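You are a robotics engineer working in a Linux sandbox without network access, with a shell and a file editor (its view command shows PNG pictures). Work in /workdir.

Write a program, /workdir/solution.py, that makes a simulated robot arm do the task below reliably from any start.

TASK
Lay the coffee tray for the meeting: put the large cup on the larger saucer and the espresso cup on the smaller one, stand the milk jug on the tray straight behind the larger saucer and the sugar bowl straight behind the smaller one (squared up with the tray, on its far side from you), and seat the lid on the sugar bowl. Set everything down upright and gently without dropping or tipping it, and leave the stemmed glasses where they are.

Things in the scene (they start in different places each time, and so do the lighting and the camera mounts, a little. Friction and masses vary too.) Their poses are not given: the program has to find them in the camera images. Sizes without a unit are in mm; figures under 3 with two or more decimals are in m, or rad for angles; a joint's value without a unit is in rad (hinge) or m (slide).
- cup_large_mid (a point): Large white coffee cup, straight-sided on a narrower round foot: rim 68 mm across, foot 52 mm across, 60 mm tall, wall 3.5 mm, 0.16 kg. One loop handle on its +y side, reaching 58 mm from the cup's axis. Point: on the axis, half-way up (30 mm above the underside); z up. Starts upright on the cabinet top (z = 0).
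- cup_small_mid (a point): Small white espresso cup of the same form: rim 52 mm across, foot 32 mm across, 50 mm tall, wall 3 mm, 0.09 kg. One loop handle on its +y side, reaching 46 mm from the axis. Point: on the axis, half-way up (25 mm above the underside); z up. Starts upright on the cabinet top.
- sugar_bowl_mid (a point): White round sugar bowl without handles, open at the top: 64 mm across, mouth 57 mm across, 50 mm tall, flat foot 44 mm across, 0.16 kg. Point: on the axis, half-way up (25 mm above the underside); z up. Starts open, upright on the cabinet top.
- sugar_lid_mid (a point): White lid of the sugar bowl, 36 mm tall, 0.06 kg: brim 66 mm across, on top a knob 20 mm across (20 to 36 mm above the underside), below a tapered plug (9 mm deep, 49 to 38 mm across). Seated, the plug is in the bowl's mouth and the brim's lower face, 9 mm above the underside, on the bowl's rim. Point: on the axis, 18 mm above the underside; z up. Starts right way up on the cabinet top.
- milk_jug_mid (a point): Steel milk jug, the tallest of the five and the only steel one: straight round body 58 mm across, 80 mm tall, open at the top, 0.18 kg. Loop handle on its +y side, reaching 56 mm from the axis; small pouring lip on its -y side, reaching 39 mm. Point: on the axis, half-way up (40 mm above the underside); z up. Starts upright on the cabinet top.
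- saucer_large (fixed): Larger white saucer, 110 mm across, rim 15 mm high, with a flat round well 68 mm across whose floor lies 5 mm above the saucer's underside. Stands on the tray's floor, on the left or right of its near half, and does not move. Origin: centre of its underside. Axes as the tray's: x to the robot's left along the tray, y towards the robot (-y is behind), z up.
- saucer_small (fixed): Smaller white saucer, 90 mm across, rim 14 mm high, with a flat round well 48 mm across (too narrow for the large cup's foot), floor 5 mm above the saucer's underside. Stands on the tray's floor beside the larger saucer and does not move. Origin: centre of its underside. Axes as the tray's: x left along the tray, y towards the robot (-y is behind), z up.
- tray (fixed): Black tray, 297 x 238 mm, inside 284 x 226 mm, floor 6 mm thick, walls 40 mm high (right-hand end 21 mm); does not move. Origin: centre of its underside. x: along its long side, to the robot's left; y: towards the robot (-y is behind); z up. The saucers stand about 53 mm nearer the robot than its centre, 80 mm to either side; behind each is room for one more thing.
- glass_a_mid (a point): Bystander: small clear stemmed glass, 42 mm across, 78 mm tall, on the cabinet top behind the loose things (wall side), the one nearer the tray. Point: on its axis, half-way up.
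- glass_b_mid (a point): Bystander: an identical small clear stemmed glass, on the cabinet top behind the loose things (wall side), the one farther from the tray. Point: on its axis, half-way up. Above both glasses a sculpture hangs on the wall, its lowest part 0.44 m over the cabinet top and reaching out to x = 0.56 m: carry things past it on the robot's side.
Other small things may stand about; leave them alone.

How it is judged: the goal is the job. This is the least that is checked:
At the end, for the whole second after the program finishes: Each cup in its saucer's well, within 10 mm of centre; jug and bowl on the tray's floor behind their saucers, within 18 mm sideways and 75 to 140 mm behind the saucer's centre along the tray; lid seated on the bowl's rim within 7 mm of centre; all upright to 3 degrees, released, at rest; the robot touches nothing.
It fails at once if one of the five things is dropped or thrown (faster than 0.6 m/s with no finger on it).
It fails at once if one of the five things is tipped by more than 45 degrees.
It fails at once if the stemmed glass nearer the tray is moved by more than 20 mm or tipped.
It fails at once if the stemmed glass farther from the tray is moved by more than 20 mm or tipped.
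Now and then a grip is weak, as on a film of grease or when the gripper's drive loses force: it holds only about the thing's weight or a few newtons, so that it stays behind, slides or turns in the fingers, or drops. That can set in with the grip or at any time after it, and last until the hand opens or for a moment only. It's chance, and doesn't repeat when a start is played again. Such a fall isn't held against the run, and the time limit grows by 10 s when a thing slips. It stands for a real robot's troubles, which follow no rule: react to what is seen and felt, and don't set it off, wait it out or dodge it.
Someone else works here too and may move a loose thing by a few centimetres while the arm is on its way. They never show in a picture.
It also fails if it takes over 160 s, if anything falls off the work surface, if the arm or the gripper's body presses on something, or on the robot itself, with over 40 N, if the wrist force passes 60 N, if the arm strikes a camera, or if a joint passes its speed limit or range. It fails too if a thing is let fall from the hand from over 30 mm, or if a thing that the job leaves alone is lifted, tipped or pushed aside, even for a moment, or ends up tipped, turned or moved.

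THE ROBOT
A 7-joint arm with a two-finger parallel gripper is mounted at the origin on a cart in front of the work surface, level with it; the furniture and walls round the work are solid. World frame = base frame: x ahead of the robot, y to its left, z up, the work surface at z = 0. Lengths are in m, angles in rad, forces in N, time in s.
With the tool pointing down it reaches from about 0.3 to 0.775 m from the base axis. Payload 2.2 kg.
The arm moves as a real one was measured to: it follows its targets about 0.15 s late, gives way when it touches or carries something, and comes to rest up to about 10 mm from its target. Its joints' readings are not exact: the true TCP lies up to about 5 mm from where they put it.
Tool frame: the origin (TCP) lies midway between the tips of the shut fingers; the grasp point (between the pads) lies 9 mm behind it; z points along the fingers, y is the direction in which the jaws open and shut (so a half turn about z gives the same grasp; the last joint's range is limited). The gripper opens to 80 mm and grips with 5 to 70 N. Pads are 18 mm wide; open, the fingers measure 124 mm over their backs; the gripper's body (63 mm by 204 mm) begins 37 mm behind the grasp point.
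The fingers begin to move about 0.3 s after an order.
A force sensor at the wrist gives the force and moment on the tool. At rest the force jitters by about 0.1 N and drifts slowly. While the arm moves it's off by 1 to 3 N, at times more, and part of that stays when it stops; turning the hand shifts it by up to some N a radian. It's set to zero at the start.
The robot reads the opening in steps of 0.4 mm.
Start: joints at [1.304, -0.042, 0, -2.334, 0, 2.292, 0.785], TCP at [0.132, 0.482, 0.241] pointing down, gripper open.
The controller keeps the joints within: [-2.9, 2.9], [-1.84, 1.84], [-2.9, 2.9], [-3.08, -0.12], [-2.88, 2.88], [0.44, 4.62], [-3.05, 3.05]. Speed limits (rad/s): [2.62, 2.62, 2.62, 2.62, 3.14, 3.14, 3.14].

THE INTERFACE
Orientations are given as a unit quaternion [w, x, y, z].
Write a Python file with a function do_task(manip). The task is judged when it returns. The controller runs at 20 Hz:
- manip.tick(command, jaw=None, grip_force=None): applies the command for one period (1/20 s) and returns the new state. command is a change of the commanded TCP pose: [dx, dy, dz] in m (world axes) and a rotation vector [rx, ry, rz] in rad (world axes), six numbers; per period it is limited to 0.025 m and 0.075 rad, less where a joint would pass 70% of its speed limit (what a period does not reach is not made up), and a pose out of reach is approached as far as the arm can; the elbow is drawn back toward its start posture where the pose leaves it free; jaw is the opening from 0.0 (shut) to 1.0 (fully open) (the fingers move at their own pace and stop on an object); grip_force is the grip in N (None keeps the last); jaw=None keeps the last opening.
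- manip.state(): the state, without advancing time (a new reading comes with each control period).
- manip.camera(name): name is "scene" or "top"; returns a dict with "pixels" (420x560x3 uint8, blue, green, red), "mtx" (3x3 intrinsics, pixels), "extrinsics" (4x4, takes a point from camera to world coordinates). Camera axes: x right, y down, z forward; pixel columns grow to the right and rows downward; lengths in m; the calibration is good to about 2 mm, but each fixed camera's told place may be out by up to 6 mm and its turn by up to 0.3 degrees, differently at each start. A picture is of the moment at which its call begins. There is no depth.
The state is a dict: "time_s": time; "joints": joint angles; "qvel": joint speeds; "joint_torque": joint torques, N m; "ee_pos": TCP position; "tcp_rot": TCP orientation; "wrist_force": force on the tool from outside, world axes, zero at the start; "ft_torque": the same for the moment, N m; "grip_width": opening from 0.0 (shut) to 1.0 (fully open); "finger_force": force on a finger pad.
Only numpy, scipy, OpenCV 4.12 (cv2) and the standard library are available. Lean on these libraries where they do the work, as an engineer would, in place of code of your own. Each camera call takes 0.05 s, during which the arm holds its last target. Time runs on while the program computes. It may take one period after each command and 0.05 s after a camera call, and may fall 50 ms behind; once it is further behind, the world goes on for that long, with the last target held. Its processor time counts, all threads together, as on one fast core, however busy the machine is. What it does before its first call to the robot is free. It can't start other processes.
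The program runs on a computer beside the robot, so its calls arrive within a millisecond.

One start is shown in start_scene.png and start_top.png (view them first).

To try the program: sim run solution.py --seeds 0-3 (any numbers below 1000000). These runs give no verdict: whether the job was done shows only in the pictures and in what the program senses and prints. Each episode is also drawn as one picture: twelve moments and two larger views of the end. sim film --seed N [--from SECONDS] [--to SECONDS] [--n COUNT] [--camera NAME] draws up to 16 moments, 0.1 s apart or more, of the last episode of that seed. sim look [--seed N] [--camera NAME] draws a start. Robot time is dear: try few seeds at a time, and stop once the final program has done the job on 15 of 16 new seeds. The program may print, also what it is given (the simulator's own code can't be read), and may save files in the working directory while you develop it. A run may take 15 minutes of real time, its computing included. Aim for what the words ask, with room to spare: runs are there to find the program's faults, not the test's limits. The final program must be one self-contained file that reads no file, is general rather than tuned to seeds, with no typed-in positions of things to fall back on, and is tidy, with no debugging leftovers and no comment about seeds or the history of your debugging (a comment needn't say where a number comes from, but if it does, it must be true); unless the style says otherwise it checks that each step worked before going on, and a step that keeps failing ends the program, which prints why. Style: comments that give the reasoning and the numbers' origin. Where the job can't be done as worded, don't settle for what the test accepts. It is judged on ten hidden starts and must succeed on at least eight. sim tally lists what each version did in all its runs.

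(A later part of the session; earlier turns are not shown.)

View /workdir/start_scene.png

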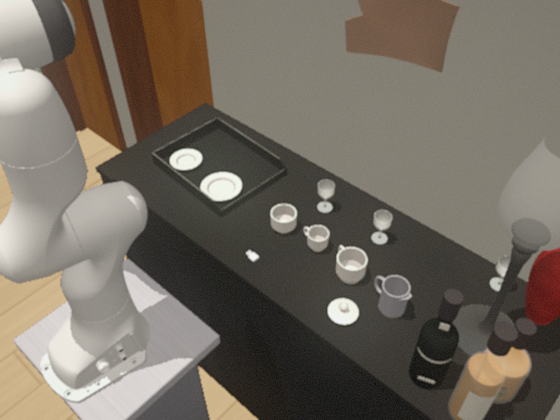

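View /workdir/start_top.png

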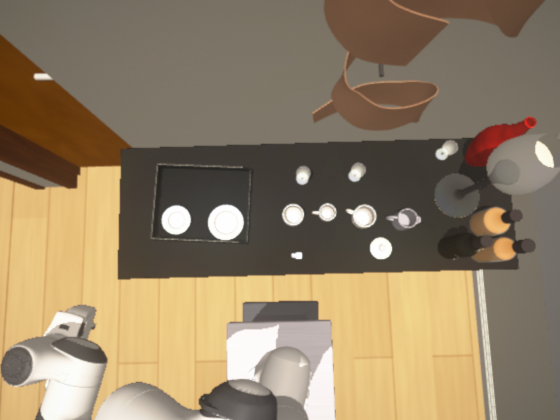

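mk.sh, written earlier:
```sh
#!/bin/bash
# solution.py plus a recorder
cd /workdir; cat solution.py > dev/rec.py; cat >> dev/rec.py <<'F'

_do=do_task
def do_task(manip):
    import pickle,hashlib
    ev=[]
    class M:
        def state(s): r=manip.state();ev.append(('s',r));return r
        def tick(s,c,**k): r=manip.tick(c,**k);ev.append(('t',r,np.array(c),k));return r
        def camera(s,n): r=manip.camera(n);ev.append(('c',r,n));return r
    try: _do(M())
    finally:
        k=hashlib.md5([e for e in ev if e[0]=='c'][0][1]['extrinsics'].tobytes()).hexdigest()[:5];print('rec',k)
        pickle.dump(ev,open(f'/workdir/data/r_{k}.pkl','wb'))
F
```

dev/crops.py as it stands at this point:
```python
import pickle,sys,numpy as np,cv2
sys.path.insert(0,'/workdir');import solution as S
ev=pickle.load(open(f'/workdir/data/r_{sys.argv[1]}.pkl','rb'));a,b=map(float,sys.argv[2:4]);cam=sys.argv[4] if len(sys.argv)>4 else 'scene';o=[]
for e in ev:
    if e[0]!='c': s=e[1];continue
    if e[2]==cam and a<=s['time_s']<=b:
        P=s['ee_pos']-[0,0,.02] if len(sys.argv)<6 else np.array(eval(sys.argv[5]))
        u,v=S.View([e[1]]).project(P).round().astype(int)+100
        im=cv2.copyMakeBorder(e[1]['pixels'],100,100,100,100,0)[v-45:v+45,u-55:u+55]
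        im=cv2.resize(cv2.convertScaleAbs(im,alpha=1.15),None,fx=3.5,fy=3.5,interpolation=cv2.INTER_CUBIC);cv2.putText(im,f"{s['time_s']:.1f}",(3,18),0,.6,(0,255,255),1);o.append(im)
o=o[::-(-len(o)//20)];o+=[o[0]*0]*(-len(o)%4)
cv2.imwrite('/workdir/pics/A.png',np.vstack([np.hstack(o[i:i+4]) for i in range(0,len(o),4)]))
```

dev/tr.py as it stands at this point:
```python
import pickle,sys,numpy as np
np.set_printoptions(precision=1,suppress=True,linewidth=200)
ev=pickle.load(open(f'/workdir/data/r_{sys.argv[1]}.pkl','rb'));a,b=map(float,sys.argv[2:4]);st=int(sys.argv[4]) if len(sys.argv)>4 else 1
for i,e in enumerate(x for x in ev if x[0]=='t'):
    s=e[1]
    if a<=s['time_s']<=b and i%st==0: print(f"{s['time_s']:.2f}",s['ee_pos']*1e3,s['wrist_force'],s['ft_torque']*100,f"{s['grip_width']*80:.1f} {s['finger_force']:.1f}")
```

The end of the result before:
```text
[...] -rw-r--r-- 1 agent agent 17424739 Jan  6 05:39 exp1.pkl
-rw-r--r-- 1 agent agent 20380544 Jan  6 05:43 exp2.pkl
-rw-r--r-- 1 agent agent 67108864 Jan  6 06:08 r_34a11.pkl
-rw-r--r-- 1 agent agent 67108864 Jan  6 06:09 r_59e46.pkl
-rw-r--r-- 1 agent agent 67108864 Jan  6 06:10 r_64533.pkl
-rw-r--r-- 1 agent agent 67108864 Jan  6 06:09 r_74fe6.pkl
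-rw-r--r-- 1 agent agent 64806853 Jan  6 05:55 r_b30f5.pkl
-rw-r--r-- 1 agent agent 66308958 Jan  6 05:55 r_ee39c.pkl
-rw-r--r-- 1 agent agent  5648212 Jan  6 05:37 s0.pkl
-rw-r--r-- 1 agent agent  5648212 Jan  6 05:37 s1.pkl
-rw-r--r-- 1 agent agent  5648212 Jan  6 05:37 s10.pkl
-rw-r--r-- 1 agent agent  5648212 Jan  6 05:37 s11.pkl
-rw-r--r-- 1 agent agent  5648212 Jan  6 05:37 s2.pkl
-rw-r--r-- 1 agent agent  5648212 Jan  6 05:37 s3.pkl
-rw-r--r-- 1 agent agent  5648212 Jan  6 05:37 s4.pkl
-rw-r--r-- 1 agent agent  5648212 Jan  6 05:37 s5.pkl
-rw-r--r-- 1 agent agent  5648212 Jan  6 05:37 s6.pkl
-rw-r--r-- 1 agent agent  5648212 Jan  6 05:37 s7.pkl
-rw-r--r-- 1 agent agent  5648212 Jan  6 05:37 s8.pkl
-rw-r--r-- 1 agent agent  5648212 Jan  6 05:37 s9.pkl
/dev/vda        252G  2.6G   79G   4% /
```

```bash
cd /workdir; rm data/r_{34a11,59e46,64533,74fe6}.pkl; sed -i "s/r=manip.camera(n);ev.append(('c',r,n));return r/r=manip.camera(n);ev.append(('c',r,n));return r/; s#pickle.dump(ev,open(f'/workdir/data/r_{k}.pkl','wb'))#[pickle.dump(ev[i:i+600],open(f'/workdir/data/r_{k}_{i:05d}.pkl','wb')) for i in range(0,len(ev),600)]#" dev/mk.sh
cat > dev/rp.py <<'E'
import sys,pickle,glob;sys.path.insert(0,'/workdir')
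import numpy as np,cv2,solution as S
np.set_printoptions(precision=1,suppress=True,linewidth=200)
def events(k): return sum((pickle.load(open(f,'rb')) for f in sorted(glob.glob(f'/workdir/data/r_{k}*.pkl'))),[])
class M:
    def __init__(s,ev): s.ev=ev;s.i=0
    def state(s): return s.ev[0][1]
    def camera(s,n):
        while not(s.ev[s.i][0]=='c' and s.ev[s.i][2]==n): s.i+=1
        s.i+=1;return s.ev[s.i-1][1]
    def seek(s,j,t):
        idx=[i for i,e in enumerate(s.ev) if e[0]=='c' and e[2]=='top']
        st=lambda i:next(e[1] for e in s.ev[i::-1] if e[0]!='c')
        s.i=min(idx,key=lambda i:abs(st(i)['time_s']-t));j.arm.read(st(s.i))
def draw(j,V,things):
    o=[]
    for th in things:
        row=[]
        for v,im in zip(V,j.blanked(th,V)):
            c=v.project(th.pos+[0,0,.03]).round().astype(int)-35;g=cv2.cvtColor(v.gray,cv2.COLOR_GRAY2BGR);g[np.isnan(im),0]*=.5
            g=cv2.resize(g[c[1]:c[1]+70,c[0]:c[0]+70],None,fx=5,fy=5,interpolation=cv2.INTER_CUBIC).clip(0,255).astype('u1')
            for b in (th.body,th.rim):
                if b is not None:
                    for p in v.outline(b+th.pos)[0]: cv2.circle(g,((p-c+.5)*5).astype(int),1,(0,0,255),-1)
            row.append(g)
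        o.append(np.vstack(row))
    return np.hstack(o)
if __name__=='__main__':
  o=[]
  for k in sys.argv[1:]:
    m=M(events(k));j=S.Job(m);j.survey();m.seek(j,1e3)
    for t in j.loose: t.pos=j.goal(t)
    V=j.pictures()
    for t in j.loose:
        for tag,vs in (('both',V),('top',V[:1]),('scene',V[1:])):
            f=S.fit_thing(t,t.pos,vs,j.blanked(t,vs),.005);print(t.name,tag,f.move*1e3,round(f.seen),round(f.match,2),end=' | ')
        print()
    o.append(draw(j,V,j.loose))
  cv2.imwrite('/workdir/pics/A.png',np.vstack(o))
E
sed -i "s#^ev=pickle.load(open(f'/workdir/data/r_{sys.argv\[1\]}.pkl','rb'))#import rp;ev=rp.events(sys.argv[1])#" dev/tr.py dev/crops.py
python3 dev/rp.py ee39c
```

View /workdir/pics/A.png

```text
large cup both [0. 0.] 0 0.0 | large cup top [0. 0.] 0 0.0 | large cup scene [0. 0.] 0 0.0 | 
espresso cup both [0. 0.] 0 0.0 | espresso cup top [0. 0.] 0 0.0 | espresso cup scene [0. 0.] 0 0.0 | 
jug both [-0.7  0.4] 79 0.84 | jug top [-0.7  0.4] 79 0.84 | jug scene [0. 0.] 0 0.0 | 
bowl both [-1.9 -0.9] 17 0.94 | bowl top [-1.9 -0.9] 17 0.94 | bowl scene [0. 0.] 0 0.0 | 
lid both [-2.8 -1.5] 14 0.99 | lid top [-2.8 -1.5] 14 0.99 | lid scene [0. 0.] 0 0.0 |
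```

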